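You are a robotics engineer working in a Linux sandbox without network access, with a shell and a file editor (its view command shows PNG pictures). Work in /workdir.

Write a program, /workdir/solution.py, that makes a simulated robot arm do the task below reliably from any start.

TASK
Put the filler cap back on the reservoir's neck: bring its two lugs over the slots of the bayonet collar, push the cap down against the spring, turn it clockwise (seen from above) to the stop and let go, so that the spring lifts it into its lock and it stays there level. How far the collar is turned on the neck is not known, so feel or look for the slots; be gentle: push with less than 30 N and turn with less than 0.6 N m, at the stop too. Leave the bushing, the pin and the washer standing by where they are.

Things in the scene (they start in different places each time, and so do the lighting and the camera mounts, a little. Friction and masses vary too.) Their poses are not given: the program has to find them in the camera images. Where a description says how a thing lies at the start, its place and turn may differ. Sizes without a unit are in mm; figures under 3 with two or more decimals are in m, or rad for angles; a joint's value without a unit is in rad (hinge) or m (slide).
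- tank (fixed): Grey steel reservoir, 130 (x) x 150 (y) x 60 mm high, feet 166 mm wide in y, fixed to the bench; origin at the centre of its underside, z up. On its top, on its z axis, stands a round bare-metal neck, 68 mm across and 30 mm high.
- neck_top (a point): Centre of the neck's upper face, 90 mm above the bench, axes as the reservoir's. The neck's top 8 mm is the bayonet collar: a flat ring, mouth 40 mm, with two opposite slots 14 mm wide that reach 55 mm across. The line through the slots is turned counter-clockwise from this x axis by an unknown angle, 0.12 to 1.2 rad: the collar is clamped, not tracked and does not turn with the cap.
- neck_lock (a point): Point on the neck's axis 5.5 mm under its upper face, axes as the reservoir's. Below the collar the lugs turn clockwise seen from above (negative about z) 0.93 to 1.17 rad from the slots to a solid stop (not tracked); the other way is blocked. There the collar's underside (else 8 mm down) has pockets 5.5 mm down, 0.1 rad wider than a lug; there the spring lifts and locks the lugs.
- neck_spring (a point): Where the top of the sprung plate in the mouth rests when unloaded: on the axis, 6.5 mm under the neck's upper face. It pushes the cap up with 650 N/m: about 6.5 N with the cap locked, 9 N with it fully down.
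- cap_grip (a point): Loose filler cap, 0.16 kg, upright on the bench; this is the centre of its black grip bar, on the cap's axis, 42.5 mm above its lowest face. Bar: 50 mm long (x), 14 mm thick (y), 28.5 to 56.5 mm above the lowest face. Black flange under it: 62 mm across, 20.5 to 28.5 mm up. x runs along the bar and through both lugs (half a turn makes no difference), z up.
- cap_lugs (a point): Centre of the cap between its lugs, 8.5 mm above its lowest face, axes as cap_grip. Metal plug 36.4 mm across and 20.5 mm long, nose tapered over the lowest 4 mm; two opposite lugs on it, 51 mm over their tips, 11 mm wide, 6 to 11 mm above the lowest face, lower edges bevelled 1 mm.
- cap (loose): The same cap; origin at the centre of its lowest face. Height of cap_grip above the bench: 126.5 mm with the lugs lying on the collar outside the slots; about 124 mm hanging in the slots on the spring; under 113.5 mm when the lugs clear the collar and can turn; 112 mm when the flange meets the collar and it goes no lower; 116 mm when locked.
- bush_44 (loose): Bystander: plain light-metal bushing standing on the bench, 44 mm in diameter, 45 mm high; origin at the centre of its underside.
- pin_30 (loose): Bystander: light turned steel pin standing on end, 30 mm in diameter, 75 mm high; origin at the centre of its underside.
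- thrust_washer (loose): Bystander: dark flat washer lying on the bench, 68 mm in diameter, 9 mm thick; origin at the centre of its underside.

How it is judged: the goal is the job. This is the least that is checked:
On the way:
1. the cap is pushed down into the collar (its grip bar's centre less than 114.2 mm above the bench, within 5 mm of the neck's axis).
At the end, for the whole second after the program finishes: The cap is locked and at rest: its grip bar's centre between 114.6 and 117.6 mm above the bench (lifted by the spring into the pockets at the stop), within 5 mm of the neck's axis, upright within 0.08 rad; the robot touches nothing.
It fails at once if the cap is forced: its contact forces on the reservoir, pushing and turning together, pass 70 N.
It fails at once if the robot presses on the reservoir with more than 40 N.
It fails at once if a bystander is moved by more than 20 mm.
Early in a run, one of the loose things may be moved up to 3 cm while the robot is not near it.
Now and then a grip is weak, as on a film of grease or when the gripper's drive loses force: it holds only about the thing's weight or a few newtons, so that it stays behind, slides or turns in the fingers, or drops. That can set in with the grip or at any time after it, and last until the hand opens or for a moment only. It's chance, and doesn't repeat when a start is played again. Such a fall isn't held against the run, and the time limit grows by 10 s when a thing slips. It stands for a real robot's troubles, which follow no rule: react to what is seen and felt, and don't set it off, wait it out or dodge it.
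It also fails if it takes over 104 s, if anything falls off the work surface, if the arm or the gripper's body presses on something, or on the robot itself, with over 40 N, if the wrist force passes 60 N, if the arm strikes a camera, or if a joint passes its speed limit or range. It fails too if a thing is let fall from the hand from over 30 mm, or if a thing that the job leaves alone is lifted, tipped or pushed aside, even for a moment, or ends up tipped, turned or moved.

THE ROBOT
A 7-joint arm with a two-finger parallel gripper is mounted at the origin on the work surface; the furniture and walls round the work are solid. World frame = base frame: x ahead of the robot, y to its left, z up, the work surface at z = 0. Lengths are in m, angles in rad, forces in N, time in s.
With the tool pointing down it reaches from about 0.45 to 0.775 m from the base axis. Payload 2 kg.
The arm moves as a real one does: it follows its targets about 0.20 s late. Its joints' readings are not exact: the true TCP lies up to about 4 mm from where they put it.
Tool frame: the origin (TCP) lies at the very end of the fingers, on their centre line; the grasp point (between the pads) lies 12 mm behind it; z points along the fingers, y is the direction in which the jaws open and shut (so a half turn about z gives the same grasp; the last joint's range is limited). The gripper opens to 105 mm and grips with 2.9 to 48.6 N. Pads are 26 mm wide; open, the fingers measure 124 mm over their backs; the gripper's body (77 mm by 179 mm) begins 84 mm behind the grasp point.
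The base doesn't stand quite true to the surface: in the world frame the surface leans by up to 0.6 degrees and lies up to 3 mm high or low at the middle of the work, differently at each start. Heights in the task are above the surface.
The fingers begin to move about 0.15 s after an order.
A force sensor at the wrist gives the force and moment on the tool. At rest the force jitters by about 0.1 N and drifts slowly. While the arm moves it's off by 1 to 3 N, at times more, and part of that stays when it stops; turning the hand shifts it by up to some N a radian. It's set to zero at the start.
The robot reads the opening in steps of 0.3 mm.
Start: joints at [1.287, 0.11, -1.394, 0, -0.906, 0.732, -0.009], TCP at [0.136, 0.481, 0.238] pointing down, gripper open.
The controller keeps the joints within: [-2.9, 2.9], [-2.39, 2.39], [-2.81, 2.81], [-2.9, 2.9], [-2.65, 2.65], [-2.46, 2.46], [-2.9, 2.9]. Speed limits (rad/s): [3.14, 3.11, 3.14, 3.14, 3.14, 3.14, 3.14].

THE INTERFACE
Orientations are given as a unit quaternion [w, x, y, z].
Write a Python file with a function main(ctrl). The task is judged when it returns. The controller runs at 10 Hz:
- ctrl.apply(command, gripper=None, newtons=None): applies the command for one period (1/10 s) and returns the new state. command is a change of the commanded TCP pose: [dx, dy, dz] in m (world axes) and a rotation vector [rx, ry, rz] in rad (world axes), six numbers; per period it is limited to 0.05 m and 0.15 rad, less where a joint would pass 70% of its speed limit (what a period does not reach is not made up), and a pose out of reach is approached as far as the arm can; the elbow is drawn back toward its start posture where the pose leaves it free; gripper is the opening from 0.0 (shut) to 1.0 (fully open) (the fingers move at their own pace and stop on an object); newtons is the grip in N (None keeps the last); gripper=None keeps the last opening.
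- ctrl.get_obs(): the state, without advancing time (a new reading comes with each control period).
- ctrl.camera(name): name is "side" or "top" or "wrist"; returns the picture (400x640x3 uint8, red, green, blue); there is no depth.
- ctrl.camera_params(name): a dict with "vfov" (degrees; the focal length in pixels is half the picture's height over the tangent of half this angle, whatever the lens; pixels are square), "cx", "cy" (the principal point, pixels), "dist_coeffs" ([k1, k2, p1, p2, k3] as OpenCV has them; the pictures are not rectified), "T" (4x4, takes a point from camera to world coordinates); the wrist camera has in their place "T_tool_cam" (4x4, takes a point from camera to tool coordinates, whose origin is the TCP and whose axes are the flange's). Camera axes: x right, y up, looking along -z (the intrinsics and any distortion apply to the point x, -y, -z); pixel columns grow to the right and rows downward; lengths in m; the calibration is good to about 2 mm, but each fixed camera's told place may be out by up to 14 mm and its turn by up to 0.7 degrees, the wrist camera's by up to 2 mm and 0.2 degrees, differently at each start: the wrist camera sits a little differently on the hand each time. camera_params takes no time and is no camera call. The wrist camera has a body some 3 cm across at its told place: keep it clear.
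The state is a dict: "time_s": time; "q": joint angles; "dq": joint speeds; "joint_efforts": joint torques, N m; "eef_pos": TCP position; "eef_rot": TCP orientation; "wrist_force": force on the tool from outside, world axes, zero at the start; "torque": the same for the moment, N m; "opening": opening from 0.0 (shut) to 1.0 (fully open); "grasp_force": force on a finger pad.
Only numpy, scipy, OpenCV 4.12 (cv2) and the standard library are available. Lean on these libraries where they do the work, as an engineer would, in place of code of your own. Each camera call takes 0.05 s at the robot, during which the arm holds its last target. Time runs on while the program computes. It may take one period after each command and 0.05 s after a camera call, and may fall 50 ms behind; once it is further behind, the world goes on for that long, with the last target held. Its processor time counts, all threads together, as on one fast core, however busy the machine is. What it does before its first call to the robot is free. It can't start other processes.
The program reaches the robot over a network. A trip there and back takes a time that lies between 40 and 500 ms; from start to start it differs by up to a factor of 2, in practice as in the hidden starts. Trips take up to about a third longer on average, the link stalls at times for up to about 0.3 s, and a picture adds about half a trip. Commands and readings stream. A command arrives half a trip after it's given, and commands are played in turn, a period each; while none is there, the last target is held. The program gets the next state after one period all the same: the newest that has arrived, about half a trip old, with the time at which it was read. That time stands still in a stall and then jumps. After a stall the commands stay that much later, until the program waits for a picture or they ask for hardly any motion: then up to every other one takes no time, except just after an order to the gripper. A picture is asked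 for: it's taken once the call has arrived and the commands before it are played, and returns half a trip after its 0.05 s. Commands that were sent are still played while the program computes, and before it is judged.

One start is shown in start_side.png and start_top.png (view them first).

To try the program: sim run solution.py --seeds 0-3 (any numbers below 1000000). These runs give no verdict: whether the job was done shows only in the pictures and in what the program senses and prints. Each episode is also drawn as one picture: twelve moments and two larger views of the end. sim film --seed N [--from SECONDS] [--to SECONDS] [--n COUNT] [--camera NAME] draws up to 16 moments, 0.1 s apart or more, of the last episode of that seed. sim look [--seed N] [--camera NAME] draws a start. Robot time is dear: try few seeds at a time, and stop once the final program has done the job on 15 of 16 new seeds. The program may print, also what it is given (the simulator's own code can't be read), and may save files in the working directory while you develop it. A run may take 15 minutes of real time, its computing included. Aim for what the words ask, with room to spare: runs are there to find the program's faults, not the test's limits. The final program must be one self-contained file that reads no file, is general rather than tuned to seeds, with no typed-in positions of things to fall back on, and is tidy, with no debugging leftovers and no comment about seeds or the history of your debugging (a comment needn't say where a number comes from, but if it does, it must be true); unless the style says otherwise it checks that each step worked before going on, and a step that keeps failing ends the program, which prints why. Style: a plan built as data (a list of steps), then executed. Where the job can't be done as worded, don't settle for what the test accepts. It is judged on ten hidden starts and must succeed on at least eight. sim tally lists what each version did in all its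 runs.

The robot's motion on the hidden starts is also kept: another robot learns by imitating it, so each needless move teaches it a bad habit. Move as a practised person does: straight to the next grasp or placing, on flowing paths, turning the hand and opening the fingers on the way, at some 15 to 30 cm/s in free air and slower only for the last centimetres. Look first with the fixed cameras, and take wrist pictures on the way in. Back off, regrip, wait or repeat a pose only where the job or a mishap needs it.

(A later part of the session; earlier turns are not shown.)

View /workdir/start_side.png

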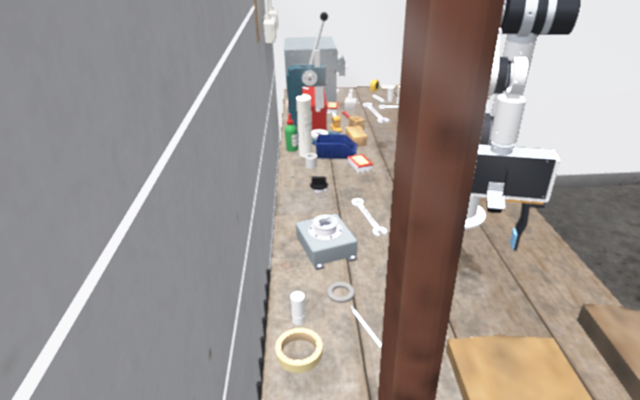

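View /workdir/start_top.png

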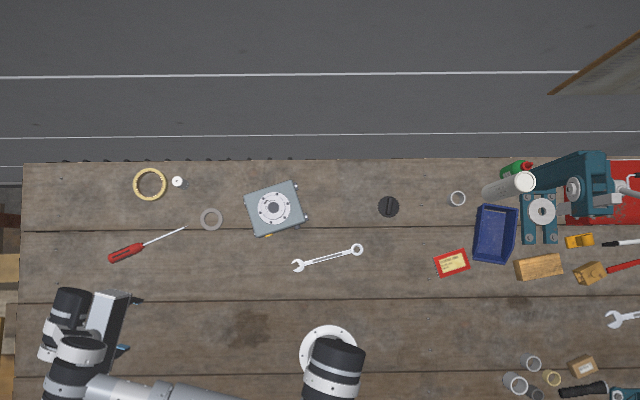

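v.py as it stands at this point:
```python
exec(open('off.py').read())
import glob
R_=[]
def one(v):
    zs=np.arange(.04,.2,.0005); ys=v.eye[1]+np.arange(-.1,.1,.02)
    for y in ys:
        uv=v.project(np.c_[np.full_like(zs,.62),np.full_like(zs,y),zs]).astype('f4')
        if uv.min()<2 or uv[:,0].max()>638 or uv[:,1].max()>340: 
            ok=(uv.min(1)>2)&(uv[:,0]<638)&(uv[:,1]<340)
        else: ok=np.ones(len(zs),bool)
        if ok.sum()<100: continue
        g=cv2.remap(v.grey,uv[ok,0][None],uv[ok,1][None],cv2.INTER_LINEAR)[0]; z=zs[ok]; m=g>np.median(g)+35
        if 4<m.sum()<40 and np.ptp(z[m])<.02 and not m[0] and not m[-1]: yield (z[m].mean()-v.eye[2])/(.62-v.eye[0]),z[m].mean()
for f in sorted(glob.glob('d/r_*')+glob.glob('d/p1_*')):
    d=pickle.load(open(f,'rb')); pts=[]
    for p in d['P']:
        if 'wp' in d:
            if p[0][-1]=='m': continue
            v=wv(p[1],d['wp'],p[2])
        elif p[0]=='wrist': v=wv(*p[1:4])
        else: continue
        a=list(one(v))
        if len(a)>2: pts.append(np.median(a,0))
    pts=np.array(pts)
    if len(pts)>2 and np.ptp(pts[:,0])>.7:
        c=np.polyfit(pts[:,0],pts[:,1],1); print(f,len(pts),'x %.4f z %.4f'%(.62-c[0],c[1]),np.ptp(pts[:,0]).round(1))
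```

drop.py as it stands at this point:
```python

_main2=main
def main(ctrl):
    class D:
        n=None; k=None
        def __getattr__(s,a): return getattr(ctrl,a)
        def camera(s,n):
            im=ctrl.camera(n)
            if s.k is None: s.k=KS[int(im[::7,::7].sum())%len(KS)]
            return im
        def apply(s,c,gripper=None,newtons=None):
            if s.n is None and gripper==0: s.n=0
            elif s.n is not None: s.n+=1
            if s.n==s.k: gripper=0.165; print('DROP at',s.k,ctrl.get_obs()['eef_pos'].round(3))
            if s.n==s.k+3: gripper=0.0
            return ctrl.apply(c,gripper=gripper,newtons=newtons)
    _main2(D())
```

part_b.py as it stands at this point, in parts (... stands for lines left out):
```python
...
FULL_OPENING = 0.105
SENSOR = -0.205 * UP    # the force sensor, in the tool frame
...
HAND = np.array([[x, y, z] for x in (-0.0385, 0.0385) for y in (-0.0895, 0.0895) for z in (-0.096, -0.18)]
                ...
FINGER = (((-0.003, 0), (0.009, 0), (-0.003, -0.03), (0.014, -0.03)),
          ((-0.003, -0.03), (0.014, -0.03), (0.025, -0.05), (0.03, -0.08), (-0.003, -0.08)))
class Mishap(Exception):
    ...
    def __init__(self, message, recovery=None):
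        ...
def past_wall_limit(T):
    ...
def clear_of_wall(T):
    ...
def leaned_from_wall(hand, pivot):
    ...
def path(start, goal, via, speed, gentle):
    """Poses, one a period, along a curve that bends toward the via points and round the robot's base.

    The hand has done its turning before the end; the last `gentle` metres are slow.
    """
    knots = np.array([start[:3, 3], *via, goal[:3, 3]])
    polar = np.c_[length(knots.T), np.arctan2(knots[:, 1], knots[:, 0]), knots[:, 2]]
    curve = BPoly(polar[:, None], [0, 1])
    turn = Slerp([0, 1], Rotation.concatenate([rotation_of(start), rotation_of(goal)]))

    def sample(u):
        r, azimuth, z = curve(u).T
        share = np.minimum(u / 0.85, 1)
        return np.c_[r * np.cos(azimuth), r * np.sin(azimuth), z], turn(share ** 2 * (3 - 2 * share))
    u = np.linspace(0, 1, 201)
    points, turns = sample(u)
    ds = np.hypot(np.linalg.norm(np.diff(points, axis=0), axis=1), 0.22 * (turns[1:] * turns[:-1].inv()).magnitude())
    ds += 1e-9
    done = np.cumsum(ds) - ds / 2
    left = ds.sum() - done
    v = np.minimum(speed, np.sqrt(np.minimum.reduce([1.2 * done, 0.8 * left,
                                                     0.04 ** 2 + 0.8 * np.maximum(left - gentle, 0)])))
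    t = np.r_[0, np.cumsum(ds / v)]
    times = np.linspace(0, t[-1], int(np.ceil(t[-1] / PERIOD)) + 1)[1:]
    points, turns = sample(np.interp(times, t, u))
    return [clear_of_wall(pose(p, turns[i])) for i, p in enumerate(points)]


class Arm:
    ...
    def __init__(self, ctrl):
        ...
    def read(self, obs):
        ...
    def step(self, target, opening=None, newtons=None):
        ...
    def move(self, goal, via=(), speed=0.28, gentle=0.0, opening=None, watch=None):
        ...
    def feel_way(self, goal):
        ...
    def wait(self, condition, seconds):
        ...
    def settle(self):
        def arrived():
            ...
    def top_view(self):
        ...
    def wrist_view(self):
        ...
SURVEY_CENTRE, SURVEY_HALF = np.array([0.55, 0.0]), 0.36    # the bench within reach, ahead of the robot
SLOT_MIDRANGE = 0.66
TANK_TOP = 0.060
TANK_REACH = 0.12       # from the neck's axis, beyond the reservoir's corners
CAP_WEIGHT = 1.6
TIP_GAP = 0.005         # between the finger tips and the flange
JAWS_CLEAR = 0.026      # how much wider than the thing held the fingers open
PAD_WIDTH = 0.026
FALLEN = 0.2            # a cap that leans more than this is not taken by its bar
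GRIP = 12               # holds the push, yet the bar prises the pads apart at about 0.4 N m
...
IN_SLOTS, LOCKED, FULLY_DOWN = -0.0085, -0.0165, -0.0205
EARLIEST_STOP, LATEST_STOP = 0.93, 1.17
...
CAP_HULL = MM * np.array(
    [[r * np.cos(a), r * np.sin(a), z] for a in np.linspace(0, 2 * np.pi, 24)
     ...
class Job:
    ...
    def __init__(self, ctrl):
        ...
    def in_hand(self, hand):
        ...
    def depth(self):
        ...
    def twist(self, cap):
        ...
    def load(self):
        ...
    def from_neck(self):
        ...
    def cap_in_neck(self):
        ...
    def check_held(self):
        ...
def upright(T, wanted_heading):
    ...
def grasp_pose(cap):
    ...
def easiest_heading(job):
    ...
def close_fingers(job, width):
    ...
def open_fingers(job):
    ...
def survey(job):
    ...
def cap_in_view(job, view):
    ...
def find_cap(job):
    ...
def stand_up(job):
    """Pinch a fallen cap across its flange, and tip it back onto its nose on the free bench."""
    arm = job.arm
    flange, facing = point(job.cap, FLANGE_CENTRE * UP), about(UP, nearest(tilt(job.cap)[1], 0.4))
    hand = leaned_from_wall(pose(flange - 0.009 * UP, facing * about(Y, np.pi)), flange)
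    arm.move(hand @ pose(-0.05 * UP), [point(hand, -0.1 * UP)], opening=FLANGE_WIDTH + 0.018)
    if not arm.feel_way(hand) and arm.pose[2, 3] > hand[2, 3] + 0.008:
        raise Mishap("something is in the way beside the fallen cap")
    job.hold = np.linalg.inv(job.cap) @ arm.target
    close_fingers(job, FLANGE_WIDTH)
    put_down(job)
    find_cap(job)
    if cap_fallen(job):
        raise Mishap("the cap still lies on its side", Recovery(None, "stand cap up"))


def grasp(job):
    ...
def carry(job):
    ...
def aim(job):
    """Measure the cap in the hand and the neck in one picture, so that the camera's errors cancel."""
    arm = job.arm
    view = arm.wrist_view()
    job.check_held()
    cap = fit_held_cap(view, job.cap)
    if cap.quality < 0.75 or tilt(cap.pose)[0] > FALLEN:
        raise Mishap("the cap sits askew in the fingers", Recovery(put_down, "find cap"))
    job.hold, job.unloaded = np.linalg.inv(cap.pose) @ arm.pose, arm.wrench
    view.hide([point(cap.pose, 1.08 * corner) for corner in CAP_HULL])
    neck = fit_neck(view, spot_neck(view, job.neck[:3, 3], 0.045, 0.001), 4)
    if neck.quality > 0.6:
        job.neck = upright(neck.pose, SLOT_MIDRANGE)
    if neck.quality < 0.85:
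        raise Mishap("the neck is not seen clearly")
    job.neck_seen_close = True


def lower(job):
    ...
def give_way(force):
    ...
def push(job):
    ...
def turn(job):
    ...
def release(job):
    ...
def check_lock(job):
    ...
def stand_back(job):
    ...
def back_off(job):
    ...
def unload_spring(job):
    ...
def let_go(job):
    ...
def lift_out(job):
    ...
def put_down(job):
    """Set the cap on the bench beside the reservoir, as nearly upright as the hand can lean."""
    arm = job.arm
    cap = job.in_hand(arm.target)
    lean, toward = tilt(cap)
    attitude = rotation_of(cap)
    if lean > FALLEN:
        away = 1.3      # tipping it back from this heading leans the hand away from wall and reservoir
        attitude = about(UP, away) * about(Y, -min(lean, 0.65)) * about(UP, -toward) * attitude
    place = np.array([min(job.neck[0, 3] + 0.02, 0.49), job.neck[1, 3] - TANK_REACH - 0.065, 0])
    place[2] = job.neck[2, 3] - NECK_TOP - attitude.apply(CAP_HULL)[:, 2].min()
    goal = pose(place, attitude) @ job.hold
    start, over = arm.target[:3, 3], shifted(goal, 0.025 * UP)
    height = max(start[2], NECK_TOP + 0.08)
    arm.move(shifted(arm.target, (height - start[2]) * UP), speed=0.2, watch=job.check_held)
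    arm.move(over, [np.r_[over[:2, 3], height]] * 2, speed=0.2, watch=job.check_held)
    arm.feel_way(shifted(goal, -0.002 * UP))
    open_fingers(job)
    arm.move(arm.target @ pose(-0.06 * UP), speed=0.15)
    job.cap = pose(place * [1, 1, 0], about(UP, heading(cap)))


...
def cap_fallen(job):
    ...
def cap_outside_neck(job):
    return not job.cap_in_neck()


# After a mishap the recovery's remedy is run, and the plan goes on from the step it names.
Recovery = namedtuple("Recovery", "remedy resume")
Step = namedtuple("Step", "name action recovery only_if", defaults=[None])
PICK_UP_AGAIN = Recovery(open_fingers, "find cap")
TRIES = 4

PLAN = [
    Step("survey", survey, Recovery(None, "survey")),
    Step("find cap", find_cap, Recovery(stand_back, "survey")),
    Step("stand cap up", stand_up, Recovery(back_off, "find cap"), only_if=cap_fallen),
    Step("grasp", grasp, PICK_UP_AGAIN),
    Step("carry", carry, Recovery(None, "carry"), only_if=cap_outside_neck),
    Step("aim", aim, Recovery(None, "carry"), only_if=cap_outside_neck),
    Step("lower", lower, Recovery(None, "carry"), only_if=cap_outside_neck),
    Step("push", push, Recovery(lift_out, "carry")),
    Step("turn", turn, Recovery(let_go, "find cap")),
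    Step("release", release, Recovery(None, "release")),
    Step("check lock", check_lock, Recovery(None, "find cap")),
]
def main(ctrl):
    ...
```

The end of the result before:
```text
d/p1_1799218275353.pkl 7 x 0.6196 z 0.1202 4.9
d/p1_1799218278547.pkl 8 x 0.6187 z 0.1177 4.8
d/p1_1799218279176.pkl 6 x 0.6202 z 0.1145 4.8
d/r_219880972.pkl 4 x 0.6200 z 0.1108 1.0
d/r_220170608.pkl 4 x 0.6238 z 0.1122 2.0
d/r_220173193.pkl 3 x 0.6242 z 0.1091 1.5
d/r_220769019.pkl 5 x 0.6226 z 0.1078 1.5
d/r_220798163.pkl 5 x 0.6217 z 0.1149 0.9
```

```bash
cd /workdir; sed -i 's/            if s.n==s.k: gripper/            if gripper and s.n is not None: s.n=1000\n&/' drop.py; (cat dev.py; echo "KS=[12]"; cat drop.py) > devdrop.py; sim run devdrop.py --seeds 3,9,11 | grep -v fit_neck
```

```text
seed 3: ran (26.8 s, 1.17 s of it while the program computed)
  peaks (forces smoothed over 0.04 s; joint_speed as a share of its limit): {'wrist_N': 16.25, 'joint_speed': 0.21}
  printed:
        fit_standing_cap [ 486.9 -146.5    0. ] h0.499 tilt0.00 q0.916
        fit_standing_cap [ 507.4 -145.6   -2.1] h0.480 tilt0.00 q0.961
       find cap 0.0-4.5 
       grasp 4.5-6.3 
    DROP at 12 [ 0.507 -0.143  0.067]
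       carry 6.3-7.8 
    7.8 s, carry: the cap slipped out of the fingers
        fit_standing_cap [ 501.4 -121.3   -1.6] h0.839 tilt0.00 q0.968
        fit_standing_cap [ 501.9 -121.6   -2.1] h0.843 tilt0.00 q0.959
       find cap 8.3-11.4 
       grasp 11.4-13.2 
       carry 13.2-14.4 
        fit_held_cap [470.3 -39.  112.4] h0.982 tilt0.00 q0.946
       aim 14.4-14.9 hold [-0.2 -1.1 33.5]
       push 16.2-19.5 depth -19.2 Fz -0.5..12.7 Flat 3.0 Tz 0.02 off [-0.  0.]
       turn 19.5-23.5 depth -19.3 Fz 8.9..17.4 Flat 4.1 Tz 0.24 off [0.7 0.7]
       release 23.5-24.0 depth -19.7 Fz 1.4..12.6 Flat 7.1 Tz 0.32 off [0.7 0.7]
        fit_standing_cap [484.6  42.7  71.6] h2.947 tilt0.00 q0.906
    cap 16.5 mm down in the neck, turned 1.16 rad; stop felt at 1.16 rad
    cap locked after 25.3 s
    REC r_221028725
seed 9: ran (64.78 s, 3.05 s of it while the program computed)
  peaks (forces smoothed over 0.04 s; joint_speed as a share of its limit): {'wrist_N': 14.27, 'joint_speed': 0.61}
  printed:
        fit_standing_cap [ 546.8 -112.6    0. ] h0.818 tilt0.00 q0.920
        fit_standing_cap [ 5.549e+02 -1.127e+02 -5.000e-01] h0.806 tilt0.00 q0.961
       find cap 0.0-4.3 
       grasp 4.3-6.1 
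    DROP at 12 [ 0.557 -0.105  0.077]
       carry 6.1-7.5 
    7.5 s, carry: the cap slipped out of the fingers
        fit_standing_cap [581.7 -98.8 -12.9] h0.516 tilt0.00 q0.630
        fit_standing_cap [580.  -92.2  -7. ] h0.770 tilt0.00 q0.714
        fit_fallen_cap [562.  -76.5  11.1] h0.702 tilt1.09 q0.927
       find cap 8.0-9.5 
        fit_standing_cap [490.6  12.8 -11. ] h0.382 tilt0.00 q0.648
        fit_standing_cap [489.5  11.7 -17.9] h0.085 tilt0.00 q0.673
        fit_fallen_cap [487.1 -10.    7.5] h2.434 tilt0.91 q0.945
    29.7 s, stand cap up: the cap still lies on its side
        fit_standing_cap [489.3  -9.6  -1. ] h2.171 tilt0.00 q0.976
       grasp 48.7-50.5 
       carry 50.5-52.6 
        fit_held_cap [473.  113.5 112.1] h0.347 tilt0.00 q0.972
       aim 52.6-53.3 hold [-0.7 -0.3 33.9]
       push 54.4-57.7 depth -19.9 Fz -0.4..12.3 Flat 2.6 Tz 0.01 off [-0.1 -0. ]
       turn 57.7-61.4 depth -19.9 Fz 10.8..16.2 Flat 3.9 Tz 0.32 off [ 0.4 -0.9]
       release 61.4-61.9 depth -20.1 Fz 1.9..10.3 Flat 2.2 Tz 0.40 off [ 0.4 -0.9]
        fit_standing_cap [481.1 169.1  71.8] h2.382 tilt0.00 q0.946
    cap 16.8 mm down in the neck, turned 1.09 rad; stop felt at 1.10 rad
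    cap locked after 63.3 s
    REC r_221094737
seed 11: ran (49.14 s, 1.92 s of it while the program computed)
  peaks (forces smoothed over 0.04 s; joint_speed as a share of its limit): {'wrist_N': 19.42, 'joint_speed': 0.7}
  printed:
        fit_standing_cap [ 512.8 -196.4    0. ] h2.178 tilt0.00 q0.933
        fit_standing_cap [ 521.5 -172.2   -3.3] h2.159 tilt0.00 q0.985
       find cap 0.0-5.1 
       grasp 5.1-6.9 
    DROP at 12 [ 0.521 -0.17   0.05 ]
       carry 6.9-8.3 
    8.3 s, carry: the cap slipped out of the fingers
        fit_standing_cap [ 542.3 -139.5  -14.3] h2.611 tilt0.00 q0.707
        fit_standing_cap [ 541.9 -138.7  -20. ] h2.704 tilt0.00 q0.702
        fit_fallen_cap [ 524.8 -158.5    8.5] h2.553 tilt0.96 q0.928
       find cap 8.8-10.6 
        fit_standing_cap [430.1  -6.8  -4.1] h0.095 tilt0.00 q0.984
       grasp 31.6-33.7 
       carry 33.7-35.3 
        fit_held_cap [396.4 104.2 112.6] h0.823 tilt0.00 q0.974
       aim 35.3-36.1 hold [ 0.8 -0.5 33.6]
       push 37.4-41.5 depth -19.7 Fz -0.4..13.7 Flat 3.4 Tz 0.01 off [-0.1 -0.1]
       turn 41.5-45.5 depth -19.9 Fz 10.6..20.5 Flat 5.7 Tz 0.31 off [-0.5  0.9]
       release 45.5-46.1 depth -19.9 Fz 1.5..10.5 Flat 3.3 Tz 0.40 off [-0.5  0.9]
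        fit_standing_cap [429.5 175.7  68.9] h2.900 tilt0.00 q0.954
    cap 16.7 mm down in the neck, turned 1.05 rad; stop felt at 1.06 rad
    cap locked after 47.6 s
    REC r_221066486
seed 3 drawn, picture: /workdir/pics/film_31_3.png
seed 9 drawn, picture: /workdir/pics/film_31_9.png
seed 11 drawn, picture: /workdir/pics/film_31_11.png
3 run
```

```bash
cd /workdir; sim film --seed 11 --from 10 --to 32 --n 16 --camera side; cat > v.py <<'E'
import pickle,sys,numpy as np
np.set_printoptions(suppress=True,linewidth=190)
for r in ('r_221066486','r_221094737'):
  d=pickle.load(open('d/%s.pkl'%r,'rb'))
  for k,(c,g,n,o) in enumerate(d['L']):
    if np.abs(o['dq']).max()>1.3 or (k%10==0 and 10<o['time_s']<32): print('%.1f'%o['time_s'],o['eef_pos'].round(3),o['q'].round(2),o['dq'].round(1),o['wrist_force'].round(1),round(o['opening']*105))
  print()
E
python v.py
```

```text
picture: /workdir/pics/part_1_11.png
12.2 [ 0.494 -0.151  0.121] [-0.32  0.14 -1.64  0.02 -0.79  0.48 -0.15] [ 0.   0.  -0.  -0.   0.1 -0.1 -0.6] [-1.1  1.5  1.3] 78
13.2 [ 0.526 -0.147  0.083] [-0.33  0.15 -1.75  0.07 -0.7   0.34 -1.1 ] [-0.   0.1 -0.   0.   0.1 -0.1 -0.2] [-0.3 -0.1  1.1] 80
14.2 [ 0.531 -0.144  0.064] [-0.33  0.18 -1.76  0.09 -0.67  0.32 -1.13] [-0.  0. -0.  0.  0. -0. -0.] [-0.7 -0.1 -0.1] 80
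15.2 [ 0.533 -0.145  0.055] [-0.33  0.2  -1.76  0.09 -0.66  0.31 -1.13] [ 0.  0. -0.  0.  0. -0.  0.] [-0.6 -0.   0.3] 80
16.2 [ 0.535 -0.145  0.047] [-0.32  0.21 -1.76  0.09 -0.65  0.3  -1.13] [ 0.  0. -0.  0.  0. -0. -0.] [-0.3  0.   0. ] 80
17.2 [ 0.537 -0.144  0.038] [-0.32  0.23 -1.77  0.09 -0.64  0.29 -1.13] [ 0.  0. -0.  0.  0. -0.  0.] [-0.2 -0.6  0.1] 80
18.2 [ 0.539 -0.144  0.029] [-0.32  0.25 -1.77  0.09 -0.63  0.28 -1.13] [ 0.  0. -0. -0.  0. -0.  0.] [-0.7 -0.3  0. ] 80
19.2 [ 0.541 -0.144  0.02 ] [-0.32  0.27 -1.77  0.09 -0.62  0.27 -1.13] [ 0.  0.  0.  0.  0. -0. -0.] [-0.5  0.3  0.3] 80
20.2 [ 0.538 -0.142  0.035] [-0.32  0.24 -1.76  0.09 -0.64  0.3  -1.12] [-0.  -0.2  0.2 -0.  -0.1  0.2  0. ] [ 0.5 -0.1 -2.9] 62
21.2 [ 0.541 -0.141  0.171] [-0.31  0.1  -1.6   0.07 -0.76  0.47 -1.09] [ 0.1 -0.1 -0.  -0.  -0.  -0.   0.1] [ 0.7 -1.4 -0.9] 62
22.2 [ 0.46  -0.024  0.161] [-0.46 -0.18 -1.94  0.46 -0.85  0.4  -1.57] [-0.6 -0.  -0.3  0.7 -0.1  0.1 -1.2] [-1.1 -0.5  0. ] 62
23.2 [0.434 0.003 0.061] [-0.75  0.16 -2.08  0.82 -0.82  0.48 -2.4 ] [-0.   0.2 -0.   0.1  0.1 -0.1 -0.2] [-0.8 -0.  -2.7] 62
24.2 [0.435 0.    0.046] [-0.75  0.2  -2.08  0.83 -0.81  0.46 -2.43] [ 0.  0.  0.  0. -0. -0. -0.] [-0.4 -0.4 -2.3] 62
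25.2 [0.435 0.001 0.038] [-0.75  0.23 -2.08  0.84 -0.82  0.44 -2.45] [-0.  0. -0.  0.  0. -0. -0.] [-0.1 -0.7 -2.1] 62
26.2 [0.435 0.001 0.029] [-0.75  0.25 -2.08  0.84 -0.81  0.43 -2.47] [ 0.  0.  0.  0.  0. -0. -0.] [-0.3 -0.5 -1.9] 62
27.2 [ 0.435 -0.     0.024] [-0.76  0.26 -2.08  0.84 -0.81  0.42 -2.48] [-0. -0. -0. -0.  0. -0. -0.] [-0.2 -0.4 -0.2] 88
28.2 [ 0.417 -0.041  0.078] [-0.86  0.12 -2.06  0.76 -0.88  0.48 -2.33] [ 0.  -0.4 -0.2 -0.  -0.  -0.2  0.8] [-0.6 -0.7 -0.2] 45
28.4 [ 0.416 -0.042  0.088] [-0.83 -0.   -2.11  0.74 -0.89  0.41 -2.09] [ 0.2 -0.7 -0.3 -0.2 -0.  -0.4  1.5] [-0.8 -0.3 -1.1] 40
28.5 [ 0.416 -0.04   0.092] [-0.8  -0.07 -2.14  0.72 -0.89  0.37 -1.94] [ 0.4 -0.7 -0.2 -0.3 -0.  -0.4  1.7] [-1.5  0.5 -1.1] 40
28.6 [ 0.415 -0.039  0.096] [-0.76 -0.13 -2.15  0.69 -0.9   0.33 -1.76] [ 0.5 -0.6 -0.1 -0.4 -0.  -0.4  1.9] [-1.7  0.  -0.1] 40
28.7 [ 0.415 -0.038  0.099] [-0.71 -0.18 -2.16  0.65 -0.9   0.3  -1.58] [ 0.6 -0.5 -0.  -0.5 -0.  -0.4  2. ] [-1.2  0.3 -1.3] 40
28.8 [ 0.414 -0.036  0.101] [-0.65 -0.22 -2.16  0.59 -0.9   0.26 -1.37] [ 0.7 -0.4 -0.  -0.6 -0.  -0.3  2.1] [-0.8 -0.3 -0.4] 40
28.9 [ 0.41  -0.032  0.1  ] [-0.58 -0.25 -2.16  0.52 -0.91  0.23 -1.14] [ 0.7 -0.2  0.1 -0.7 -0.1 -0.3  2.2] [-0.2 -0.8 -0.2] 40
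29.0 [ 0.41  -0.031  0.102] [-0.51 -0.27 -2.14  0.45 -0.91  0.21 -0.94] [ 0.8 -0.1  0.2 -0.8 -0.1 -0.2  2.2] [ 1.3  0.5 -0.6] 40
29.1 [ 0.409 -0.03   0.105] [-0.42 -0.27 -2.11  0.36 -0.92  0.19 -0.71] [ 0.8  0.   0.3 -0.8 -0.1 -0.   2.2] [-0.1  1.3 -0.6] 40
29.2 [ 0.411 -0.029  0.109] [-0.35 -0.26 -2.08  0.28 -0.93  0.19 -0.49] [ 0.7  0.1  0.4 -0.8 -0.1  0.   2.2] [-0.6  1.8 -1. ] 40
29.3 [ 0.412 -0.028  0.112] [-0.28 -0.25 -2.04  0.22 -0.94  0.2  -0.29] [ 0.7  0.3  0.4 -0.7 -0.1  0.2  2.1] [1.  0.4 0.3] 40
29.4 [ 0.412 -0.026  0.115] [-0.21 -0.21 -1.99  0.15 -0.94  0.23 -0.08] [ 0.6  0.3  0.4 -0.6 -0.1  0.3  1.9] [ 0.2  1.6 -0.8] 40
29.5 [ 0.412 -0.023  0.117] [-0.16 -0.18 -1.95  0.1  -0.95  0.27  0.09] [ 0.5  0.4  0.4 -0.4 -0.1  0.4  1.6] [1.  0.8 0.3] 40
30.2 [0.408 0.001 0.124] [-0.01 -0.06 -1.82  0.   -0.97  0.41  0.55] [ 0.   0.  -0.  -0.   0.   0.   0.1] [-0.8  0.5 -0.1] 40
31.2 [0.409 0.004 0.122] [-0.01 -0.06 -1.82  0.   -0.94  0.43  0.56] [ 0. -0. -0.  0.  0.  0. -0.] [-0.4  0.7  0.1] 40

11.1 [ 0.507 -0.038  0.117] [-0.11  0.01 -1.8   0.03 -0.75  0.37 -0.46] [-0.2  0.   0.   0.1  0.1 -0.1  0.2] [-1.2 -0.5  0.2] 74
12.1 [ 0.555 -0.086  0.086] [-0.25 -0.01 -1.99  0.19 -0.59  0.1   0.13] [-0.   0.2 -0.   0.   0.1 -0.1  0.2] [-1.5  0.4 -0.6] 80
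13.1 [ 0.563 -0.089  0.065] [-0.25  0.04 -2.    0.2  -0.56  0.07  0.15] [ 0.  0.  0.  0.  0. -0.  0.] [-1.4 -0.7 -0.2] 80
14.1 [ 0.567 -0.087  0.057] [-0.25  0.07 -2.    0.2  -0.54  0.07  0.15] [-0.  0.  0.  0.  0. -0. -0.] [-1.  -0.3  0.1] 80
15.1 [ 0.572 -0.087  0.049] [-0.24  0.09 -1.99  0.2  -0.53  0.06  0.15] [ 0.  0.  0.  0.  0. -0. -0.] [-1.  -0.4  0. ] 80
16.1 [ 0.576 -0.087  0.041] [-0.24  0.12 -1.99  0.21 -0.52  0.05  0.14] [ 0.  0.  0.  0.  0. -0. -0.] [-0.8 -0.3 -0.2] 80
17.1 [ 0.58  -0.087  0.033] [-0.24  0.14 -1.98  0.21 -0.51  0.05  0.14] [ 0.  0.  0.  0.  0. -0. -0.] [-1.  -0.6 -0.1] 80
18.1 [ 0.584 -0.087  0.025] [-0.24  0.16 -1.98  0.22 -0.49  0.04  0.13] [-0.  0.  0.  0.  0. -0. -0.] [-1.5 -0.6 -0.3] 80
19.1 [ 0.584 -0.086  0.05 ] [-0.24  0.12 -1.96  0.2  -0.52  0.07  0.16] [ 0.  -0.3  0.1 -0.1 -0.2  0.2  0.1] [-4.  -2.  -2.8] 61
20.1 [ 0.582 -0.083  0.174] [-0.22 -0.05 -1.83  0.14 -0.65  0.23  0.24] [ 0.1 -0.2 -0.1  0.  -0.   0.  -0. ] [ 0.5  0.2 -1.2] 61
20.5 [ 0.548 -0.044  0.171] [-0.28 -0.17 -1.96  0.33 -0.67  0.21 -0.08] [-0.4 -0.2 -0.4  0.9 -0.1 -0.  -1.5] [-0.9 -0.2 -2.1] 61
20.6 [ 0.542 -0.038  0.17 ] [-0.32 -0.19 -1.99  0.41 -0.68  0.21 -0.23] [-0.5 -0.2 -0.3  0.9 -0.1  0.  -1.6] [ 1.  -0.2 -2.2] 61
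20.7 [ 0.536 -0.033  0.169] [-0.37 -0.2  -2.02  0.51 -0.69  0.22 -0.39] [-0.5 -0.1 -0.2  0.9 -0.1  0.2 -1.7] [-1.  -0.8 -2.1] 61
20.8 [ 0.531 -0.028  0.168] [-0.43 -0.2  -2.04  0.6  -0.7   0.24 -0.56] [-0.5 -0.  -0.2  0.8 -0.1  0.3 -1.7] [-0.6  0.5 -2.8] 61
20.9 [ 0.526 -0.024  0.169] [-0.49 -0.2  -2.06  0.68 -0.71  0.28 -0.74] [-0.5  0.1 -0.1  0.7 -0.1  0.4 -1.6] [ 0.4 -1.6 -1.8] 61
21.0 [ 0.523 -0.021  0.169] [-0.53 -0.18 -2.06  0.74 -0.72  0.32 -0.88] [-0.5  0.2 -0.   0.6 -0.1  0.4 -1.5] [ 0.  -1.9 -2.2] 61
21.1 [ 0.518 -0.018  0.166] [-0.58 -0.15 -2.06  0.8  -0.73  0.36 -1.03] [-0.4  0.3  0.   0.5 -0.1  0.4 -1.3] [ 0.3 -0.9 -2.5] 61
22.1 [ 0.498 -0.001  0.144] [-0.71  0.39 -1.71  0.88 -0.87  0.77 -1.95] [ 0.1  0.6  0.5 -0.1 -0.1  0.4 -0.6] [-0.4 -0.5 -1.9] 61
23.1 [0.492 0.003 0.058] [-0.65  0.73 -1.48  0.8  -0.86  0.86 -2.26] [ 0.  0.  0. -0. -0. -0. -0.] [-0.5 -0.9 -2.1] 61
24.1 [0.492 0.003 0.05 ] [-0.65  0.75 -1.48  0.8  -0.87  0.85 -2.27] [-0.  0.  0. -0. -0. -0. -0.] [-0.4 -0.3 -2.5] 61
25.1 [0.492 0.004 0.042] [-0.65  0.77 -1.47  0.8  -0.88  0.83 -2.28] [-0.  0.  0. -0. -0. -0. -0.] [-0.4  0.3 -2.2] 61
26.1 [0.492 0.003 0.033] [-0.65  0.78 -1.47  0.8  -0.88  0.83 -2.29] [ 0.  0.  0. -0. -0. -0. -0.] [ 0.1 -0.3 -2.5] 61
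27.1 [ 0.493 -0.011  0.036] [-0.67  0.79 -1.44  0.79 -0.89  0.84 -2.29] [-0.1  0.   0.2 -0.1 -0.   0.2  0.1] [ 0.3 -0.6 -1.2] 88
28.1 [ 0.489 -0.051  0.088] [-0.68  0.53 -1.52  0.68 -0.89  0.75 -2.02] [ 0.3 -0.9 -0.5 -0.4  0.1 -0.5  1. ] [-0.7 -1.3 -0.4] 40
28.4 [ 0.485 -0.047  0.102] [-0.53  0.28 -1.64  0.51 -0.86  0.6  -1.66] [ 0.6 -0.7 -0.3 -0.7  0.1 -0.4  1.5] [-0.4 -0.7  0.6] 40
28.5 [ 0.483 -0.046  0.105] [-0.46  0.22 -1.66  0.43 -0.85  0.57 -1.51] [ 0.7 -0.5 -0.1 -0.9  0.1 -0.3  1.6] [-0.4 -1.1 -1.3] 40
28.6 [ 0.481 -0.045  0.109] [-0.39  0.18 -1.67  0.35 -0.84  0.54 -1.36] [ 0.8 -0.4 -0.1 -0.9  0.1 -0.2  1.6] [-0.2 -0.7 -0.2] 40
28.7 [ 0.48  -0.043  0.112] [-0.31  0.15 -1.67  0.26 -0.83  0.53 -1.21] [ 0.8 -0.2 -0.  -0.9  0.  -0.1  1.5] [ 0.4 -0.1 -0.3] 40
29.1 [ 0.475 -0.033  0.12 ] [-0.1   0.12 -1.66  0.02 -0.84  0.53 -0.81] [ 0.2 -0.1  0.  -0.2 -0.   0.   0.4] [-0.5 -0.6  0.2] 40
31.5 [ 0.477 -0.008  0.113] [-0.03  0.13 -1.66  0.   -0.83  0.53 -0.93] [ 0.1  0.1  0.  -0.   0.1 -0.  -0.8] [-0.7 -0.9  1.1] 80
46.6 [ 0.483 -0.034  0.091] [-0.56  0.16 -1.83  0.6  -0.83  0.46 -1.74] [ 0.2 -0.4 -0.3 -0.2  0.1 -0.3  1.4] [-0.   0.9  0. ] 40
46.7 [ 0.483 -0.033  0.095] [-0.54  0.12 -1.85  0.58 -0.82  0.43 -1.59] [ 0.3 -0.4 -0.2 -0.3  0.1 -0.3  1.5] [-1.2 -0.5 -0.4] 40
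46.8 [ 0.482 -0.032  0.098] [-0.51  0.08 -1.87  0.55 -0.82  0.41 -1.44] [ 0.3 -0.4 -0.2 -0.3  0.1 -0.3  1.6] [ 0.1 -0.4  0.2] 40
46.9 [ 0.482 -0.031  0.101] [-0.48  0.04 -1.89  0.51 -0.81  0.38 -1.27] [ 0.4 -0.3 -0.1 -0.4  0.  -0.2  1.7] [ 0.  -0.9 -0.6] 40
47.0 [ 0.481 -0.03   0.103] [-0.44  0.01 -1.9   0.47 -0.81  0.36 -1.09] [ 0.4 -0.3 -0.  -0.5  0.  -0.2  1.8] [ 0.1  0.4 -0.2] 40
47.0 [ 0.48  -0.029  0.105] [-0.4  -0.01 -1.9   0.42 -0.81  0.35 -0.92] [ 0.5 -0.2 -0.  -0.5  0.  -0.1  1.9] [-0.6 -1.1 -1. ] 40
47.2 [ 0.477 -0.027  0.105] [-0.35 -0.02 -1.9   0.36 -0.81  0.34 -0.71] [ 0.5 -0.1  0.  -0.6  0.  -0.   1.9] [-0.7 -0.3 -0.8] 40
47.3 [ 0.476 -0.025  0.106] [-0.3  -0.03 -1.89  0.3  -0.81  0.34 -0.52] [ 0.5 -0.   0.2 -0.6  0.   0.   1.9] [-0.2 -1.3 -0.8] 40
47.4 [ 0.478 -0.025  0.11 ] [-0.25 -0.03 -1.87  0.24 -0.81  0.34 -0.33] [ 0.5  0.   0.2 -0.6 -0.   0.1  1.9] [-1.7  0.2 -0.2] 40
47.5 [ 0.48  -0.024  0.114] [-0.21 -0.02 -1.85  0.19 -0.81  0.35 -0.16] [ 0.4  0.1  0.3 -0.5 -0.1  0.2  1.8] [-0.5 -1.5  0.6] 40
47.6 [ 0.479 -0.022  0.117] [-0.16 -0.01 -1.81  0.14 -0.82  0.38  0.03] [ 0.4  0.2  0.3 -0.5 -0.1  0.2  1.7] [-0.6 -1.4  0.6] 40
47.7 [ 0.479 -0.02   0.119] [-0.13  0.01 -1.78  0.09 -0.82  0.4   0.19] [ 0.3  0.2  0.3 -0.4 -0.1  0.3  1.6] [-2.  -0.7  0.5] 40
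47.8 [ 0.479 -0.018  0.12 ] [-0.1   0.04 -1.75  0.06 -0.83  0.43  0.34] [ 0.3  0.2  0.3 -0.3 -0.1  0.3  1.3] [-0.7  1.2 -0.4] 40
```

View /workdir/pics/part_1_11.png

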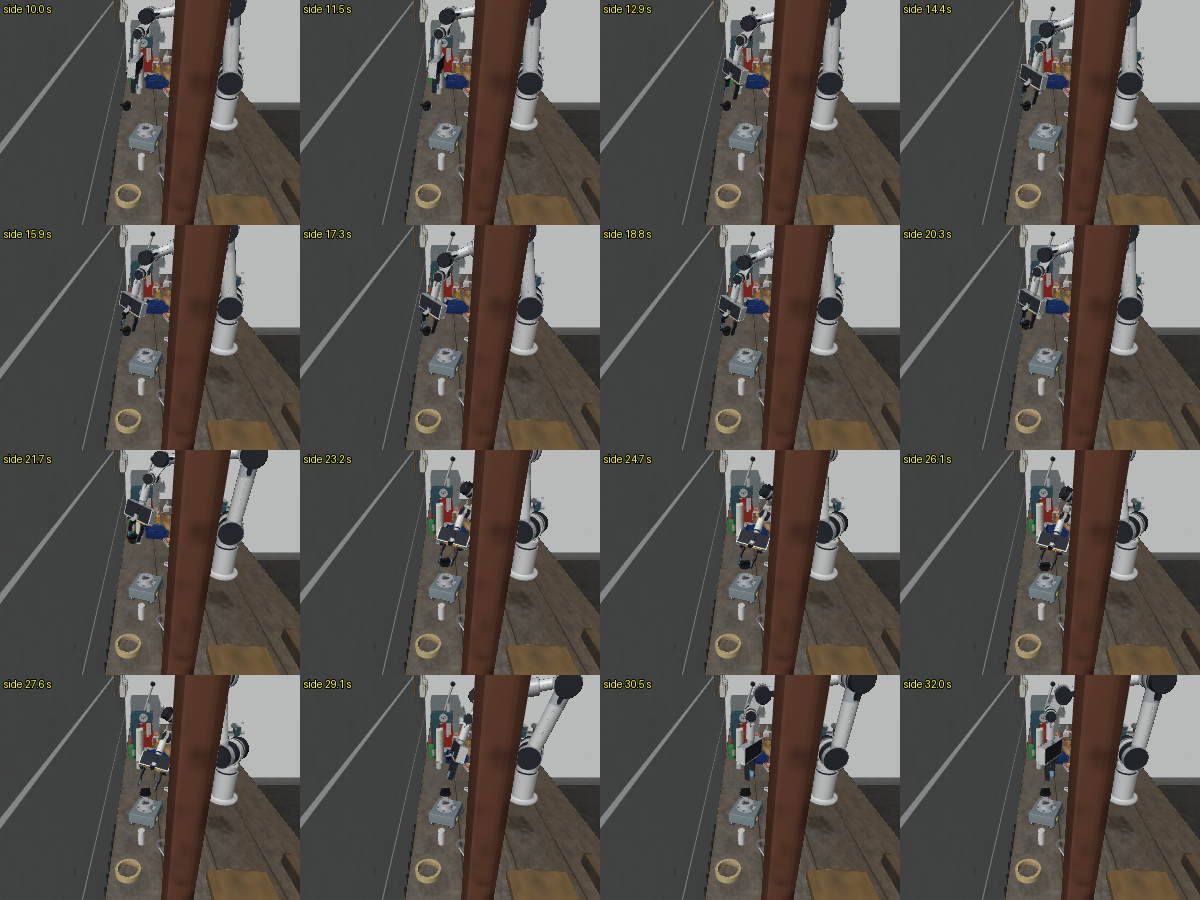

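```bash
cd /workdir; python - <<'E'
s=open('part_b.py').read()
s=s.replace('''    turn = Slerp([0, 1], Rotation.concatenate([rotation_of(start), rotation_of(goal)]))
''','''    # Headings of the camera's side of the hand: it never swings past the base, where the wrist's range ends.
    headings = [np.arctan2(-T[1, 0], -T[0, 0]) for T in (start, goal)]
    lean = Slerp([0, 1], Rotation.concatenate([about(UP, -h) * rotation_of(T) for h, T in zip(headings, (start, goal))]))
''')
s=s.replace('''        share = np.minimum(u / 0.85, 1)
        return np.c_[r * np.cos(azimuth), r * np.sin(azimuth), z], turn(share ** 2 * (3 - 2 * share))
''','''        share = np.minimum(u / 0.85, 1)
        share = np.minimum(share ** 2 * (3 - 2 * share), 1)
        turns = about(UP, np.interp(share, [0, 1], headings)[:, None]) * lean(share)
        return np.c_[r * np.cos(azimuth), r * np.sin(azimuth), z], turns
''')
s=s.replace('''    ds = np.hypot(np.linalg.norm(np.diff(points, axis=0), axis=1), 0.22 * (turns[1:] * turns[:-1].inv()).magnitude())
    ds += 1e-9
''','''    turning = (turns[1:] * turns[:-1].inv()).as_rotvec() * [0.6, 0.6, 0.22]     # counted as metres of travel
    ds = np.linalg.norm(np.c_[np.diff(points, axis=0), turning], axis=1) + 1e-9
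''')
s=s.replace("away = 1.3 ","away = 1.1 ")
s=s.replace("    arm.move(hand @ pose(-0.05 * UP), [point(hand, -0.1 * UP)], opening=FLANGE_WIDTH + 0.018)","    creep = 0.05 if length(job.from_neck()) < TANK_REACH + 0.05 else 0.015\n    arm.move(hand @ pose(-creep * UP), [point(hand, -0.1 * UP), point(hand, -0.07 * UP)], speed=0.2, gentle=0.01,\n             opening=FLANGE_WIDTH + 0.018)")
s=s.replace('''    if cap.quality < 0.75 or tilt(cap.pose)[0] > FALLEN:
        raise Mishap("the cap sits askew in the fingers", Recovery(put_down, "find cap"))
    job.hold, job.unloaded = np.linalg.inv(cap.pose) @ arm.pose, arm.wrench
''','''    if cap.quality > 0.75:
        job.hold, job.unloaded = np.linalg.inv(cap.pose) @ arm.pose, arm.wrench
    if cap.quality <= 0.75 or tilt(cap.pose)[0] > FALLEN or job.hold[2, 3] > BAR_CENTRE + 0.006:
        raise Mishap("the cap has slid or swung in the fingers", Recovery(put_down, "find cap"))
''')
s=s.replace('''Step("lower", lower, Recovery(None, "carry")''','''Step("lower", lower, Recovery(lift_out, "carry")''')
open('part_b.py','w').write(s)
E
sh mk; sim run dev.py --seeds 10,12-18 | grep -v "^  printed\|drawn"
```

```text
seed 10: ran (20.39 s, 0.77 s of it while the program computed)
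  peaks (forces smoothed over 0.04 s; joint_speed as a share of its limit): {'wrist_N': 16.92, 'joint_speed': 0.2}
        fit_neck [459. 130.  90.] h0.322 tilt0.00 q0.936
        fit_standing_cap [ 411.7 -191.4    0. ] h3.124 tilt0.00 q0.971
        fit_standing_cap [ 419.7 -218.9   -1.5] h3.108 tilt0.00 q0.977
       find cap 0.0-4.7 
       grasp 4.7-6.5 
       carry 6.5-8.5 
        fit_held_cap [438.9  70.9 112.6] h0.321 tilt0.00 q0.962
        fit_neck [460. 125.  90.] h0.323 tilt0.00 q0.958
       aim 8.5-9.2 hold [ 0.1 -2.5 33.7]
       push 10.4-14.1 depth -20.1 Fz -0.7..12.4 Flat 3.2 Tz 0.02 off [-0.2 -0. ]
       turn 14.1-17.1 depth -20.3 Fz 8.6..18.1 Flat 4.5 Tz 0.32 off [ 1.4 -0.3]
       release 17.1-17.6 depth -20.3 Fz 6.1..8.4 Flat 2.4 Tz 0.41 off [ 1.4 -0.3]
        fit_standing_cap [462.6 126.2  73. ] h2.504 tilt0.00 q0.956
    cap 17.0 mm down in the neck, turned 0.96 rad; stop felt at 0.98 rad
    cap locked after 18.9 s
    REC r_221190287
seed 12: ran (18.76 s, 0.88 s of it while the program computed)
  peaks (forces smoothed over 0.04 s; joint_speed as a share of its limit): {'wrist_N': 14.81, 'joint_speed': 0.33}
        fit_neck [445.8 203.   90. ] h0.853 tilt0.00 q0.945
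        fit_standing_cap [ 486.3 -112.2    0. ] h1.602 tilt0.00 q0.961
        fit_standing_cap [ 474.4 -116.9    2.5] h1.585 tilt0.00 q0.962
       find cap 0.0-4.2 
       grasp 4.2-6.0 
       carry 6.0-8.1 
        fit_held_cap [432.1 134.1 112.2] h0.853 tilt0.00 q0.950
        fit_neck [446.8 192.9  91.3] h0.847 tilt0.00 q0.976
       aim 8.1-8.6 hold [-0.3 -1.4 33.9]
       push 9.8-13.0 depth -20.0 Fz -0.7..12.4 Flat 2.8 Tz 0.02 off [-0.1 -0.1]
       turn 13.0-15.5 depth -20.1 Fz 9.6..16.2 Flat 3.8 Tz 0.22 off [0.6 1. ]
       release 15.5-16.0 depth -20.2 Fz 1.0..10.6 Flat 3.0 Tz 0.30 off [0.6 1. ]
        fit_standing_cap [448.8 194.9  73.6] h3.065 tilt0.00 q0.931
    cap 17.7 mm down in the neck, turned 0.92 rad; stop felt at 0.91 rad
    cap locked after 17.3 s
    REC r_221188414
seed 13: ran (20.09 s, 0.86 s of it while the program computed)
  peaks (forces smoothed over 0.04 s; joint_speed as a share of its limit): {'wrist_N': 14.73, 'joint_speed': 0.35}
        fit_neck [444.  197.8  90. ] h0.940 tilt0.00 q0.947
        fit_standing_cap [ 498.  -104.1    0. ] h2.002 tilt0.00 q0.943
        fit_standing_cap [ 4.759e+02 -1.434e+02 -4.000e-01] h1.989 tilt0.00 q0.967
       find cap 0.0-4.5 
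       grasp 4.5-6.2 
       carry 6.2-8.6 
        fit_held_cap [432.2 126.5 112. ] h0.939 tilt0.00 q0.955
        fit_neck [429.6 185.5  90.8] h0.920 tilt0.00 q0.973
       aim 8.6-9.3 hold [ 0.4 -0.1 34.1]
       push 10.5-13.9 depth -19.9 Fz -0.4..12.3 Flat 2.0 Tz 0.02 off [-0. -0.]
       turn 13.9-16.8 depth -20.1 Fz 12.9..16.5 Flat 3.7 Tz 0.35 off [-0.7 -1.1]
       release 16.8-17.3 depth -20.1 Fz 1.6..12.0 Flat 3.4 Tz 0.41 off [-0.7 -1.1]
        fit_standing_cap [429.4 185.8  74.5] h3.110 tilt0.00 q0.950
    cap 16.3 mm down in the neck, turned 0.95 rad; stop felt at 0.97 rad
    cap locked after 18.6 s
    REC r_221191572
seed 14: ran (22.96 s, 0.78 s of it while the program computed)
  peaks (forces smoothed over 0.04 s; joint_speed as a share of its limit): {'wrist_N': 17.56, 'joint_speed': 0.29}
        fit_neck [396.5 200.6  90. ] h0.884 tilt0.00 q0.952
        fit_standing_cap [ 539.4 -241.1    0. ] h2.599 tilt0.00 q0.947
        fit_standing_cap [ 559.6 -262.8    1.4] h2.575 tilt0.00 q0.954
       find cap 0.0-5.2 
       grasp 5.2-7.2 
       carry 7.2-10.5 
        fit_held_cap [382.2 131.2 110.7] h0.884 tilt0.00 q0.941
        fit_neck [401.5 185.3  88.9] h0.863 tilt0.00 q0.979
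       aim 10.5-11.2 hold [ 3.  -0.8 41.5]
       push 12.3-15.9 depth -19.9 Fz -0.8..12.1 Flat 5.9 Tz 0.16 off [-0.3 -1.7]
       turn 15.9-19.6 depth -20.1 Fz 7.9..17.7 Flat 8.0 Tz 0.25 off [ 0.2 -2.5]
       release 19.6-20.1 depth -20.8 Fz 1.7..10.8 Flat 1.5 Tz 0.35 off [ 0.2 -2.5]
        fit_standing_cap [402.7 188.   72.6] h2.951 tilt0.00 q0.943
    cap 16.3 mm down in the neck, turned 1.05 rad; stop felt at 1.09 rad
    cap locked after 21.5 s
    REC r_221195443
seed 15: ran (20.22 s, 0.72 s of it while the program computed)
  peaks (forces smoothed over 0.04 s; joint_speed as a share of its limit): {'wrist_N': 18.08, 'joint_speed': 0.33}
        fit_neck [415.3 108.1  90. ] h0.307 tilt0.00 q0.960
        fit_standing_cap [ 494.1 -275.8    0. ] h1.334 tilt0.00 q0.920
        fit_standing_cap [ 509.7 -270.9   -3.9] h1.324 tilt0.00 q0.948
       find cap 0.0-4.8 
       grasp 4.8-6.6 
       carry 6.6-9.2 
        fit_held_cap [396.9  50.5 112.4] h0.307 tilt0.00 q0.915
        fit_neck [415.  103.6  89.2] h0.277 tilt0.00 q0.971
       aim 9.2-9.7 hold [-0.9 -3.  33.7]
       push 10.9-14.2 depth -19.7 Fz -0.7..13.2 Flat 2.5 Tz 0.03 off [-0.  0.]
       turn 14.2-17.0 depth -19.8 Fz 7.9..19.1 Flat 4.0 Tz 0.35 off [ 1.4 -1.2]
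       release 17.0-17.5 depth -19.7 Fz 0.8..7.5 Flat 1.1 Tz 0.44 off [ 1.4 -1.2]
        fit_standing_cap [417.2 103.8  72.4] h2.466 tilt0.00 q0.949
    cap 16.8 mm down in the neck, turned 0.95 rad; stop felt at 0.98 rad
    cap locked after 18.8 s
    REC r_221225321
seed 16: ran (21.82 s, 0.79 s of it while the program computed)
  peaks (forces smoothed over 0.04 s; joint_speed as a share of its limit): {'wrist_N': 16.84, 'joint_speed': 0.24}
        fit_neck [426.9   6.5  90. ] h0.063 tilt0.00 q0.953
        fit_standing_cap [ 485.6 -352.7    0. ] h2.370 tilt0.00 q0.971
        fit_standing_cap [ 488.3 -357.9    4.5] h2.354 tilt0.00 q0.983
       find cap 0.0-5.7 
       grasp 5.7-7.4 
       carry 7.4-9.8 
        fit_held_cap [407.  -48.5 112.2] h0.062 tilt0.00 q0.963
        fit_neck [437.8  16.9  92.9] h0.046 tilt0.00 q0.964
       aim 9.8-10.4 hold [ 0.2 -1.4 33.8]
       push 11.8-15.3 depth -19.3 Fz -0.3..13.7 Flat 2.7 Tz 0.02 off [-0.1  0. ]
       turn 15.3-18.5 depth -19.3 Fz 10.9..18.3 Flat 4.3 Tz 0.34 off [ 0.9 -0.4]
       release 18.5-19.0 depth -19.4 Fz 2.1..10.3 Flat 2.3 Tz 0.39 off [ 0.9 -0.4]
        fit_standing_cap [439.7  17.7  77. ] h2.188 tilt0.00 q0.955
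    cap 15.9 mm down in the neck, turned 1.00 rad; stop felt at 1.01 rad
    cap locked after 20.3 s
    REC r_221230101
seed 17: ran (21.91 s, 0.84 s of it while the program computed)
  peaks (forces smoothed over 0.04 s; joint_speed as a share of its limit): {'wrist_N': 13.86, 'joint_speed': 0.31}
        fit_neck [4.762e+02 2.000e-01 9.000e+01] h0.827 tilt0.00 q0.927
        fit_standing_cap [ 400.5 -254.4    0. ] h2.429 tilt0.00 q0.969
        fit_standing_cap [ 417.6 -284.9   -1. ] h2.415 tilt0.00 q0.978
       find cap 0.0-5.2 
       grasp 5.2-7.1 
       carry 7.1-9.7 
        fit_held_cap [461.5 -69.4 112. ] h0.827 tilt0.00 q0.972
        fit_neck [492.9 -10.1  91.3] h0.810 tilt0.00 q0.976
       aim 9.7-10.2 hold [ 0.2 -1.4 34. ]
       push 11.4-14.6 depth -19.8 Fz -0.7..12.1 Flat 2.7 Tz 0.03 off [-0.2  0.1]
       turn 14.6-18.6 depth -20.0 Fz 10.9..14.9 Flat 5.2 Tz 0.29 off [-0.2  0.7]
       release 18.6-19.1 depth -20.7 Fz 1.4..13.2 Flat 7.2 Tz 0.34 off [-0.2  0.7]
        fit_standing_cap [494.9  -8.9  73.9] h2.825 tilt0.00 q0.951
    cap 17.4 mm down in the neck, turned 1.13 rad; stop felt at 1.14 rad
    cap locked after 20.5 s
    REC r_221231923
seed 18: ran (21.32 s, 0.83 s of it while the program computed)
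  peaks (forces smoothed over 0.04 s; joint_speed as a share of its limit): {'wrist_N': 16.82, 'joint_speed': 0.3}
        fit_neck [469.4 142.8  90. ] h0.342 tilt0.00 q0.926
        fit_standing_cap [ 480.9 -147.7    0. ] h0.914 tilt0.00 q0.956
        fit_standing_cap [ 480.5 -134.6    3. ] h0.896 tilt0.00 q0.977
       find cap 0.0-4.8 
       grasp 4.8-6.5 
       carry 6.5-8.4 
        fit_held_cap [450.4  82.1 111.8] h0.341 tilt0.00 q0.972
        fit_neck [465.9 132.4  92.7] h0.329 tilt0.00 q0.966
       aim 8.4-9.0 hold [ 0.2 -0.8 34.3]
       push 10.2-13.8 depth -19.6 Fz -0.6..12.4 Flat 3.3 Tz 0.01 off [-0.2 -0.1]
       turn 13.8-18.0 depth -19.7 Fz 11.5..18.3 Flat 4.3 Tz 0.26 off [ 0.  -0.5]
       release 18.0-18.5 depth -19.9 Fz 1.7..9.9 Flat 3.7 Tz 0.39 off [ 0.  -0.5]
        fit_standing_cap [467.1 133.7  76.2] h2.308 tilt0.00 q0.931
    cap 16.5 mm down in the neck, turned 1.16 rad; stop felt at 1.17 rad
    cap locked after 19.8 s
    REC r_221235706
8 run
```

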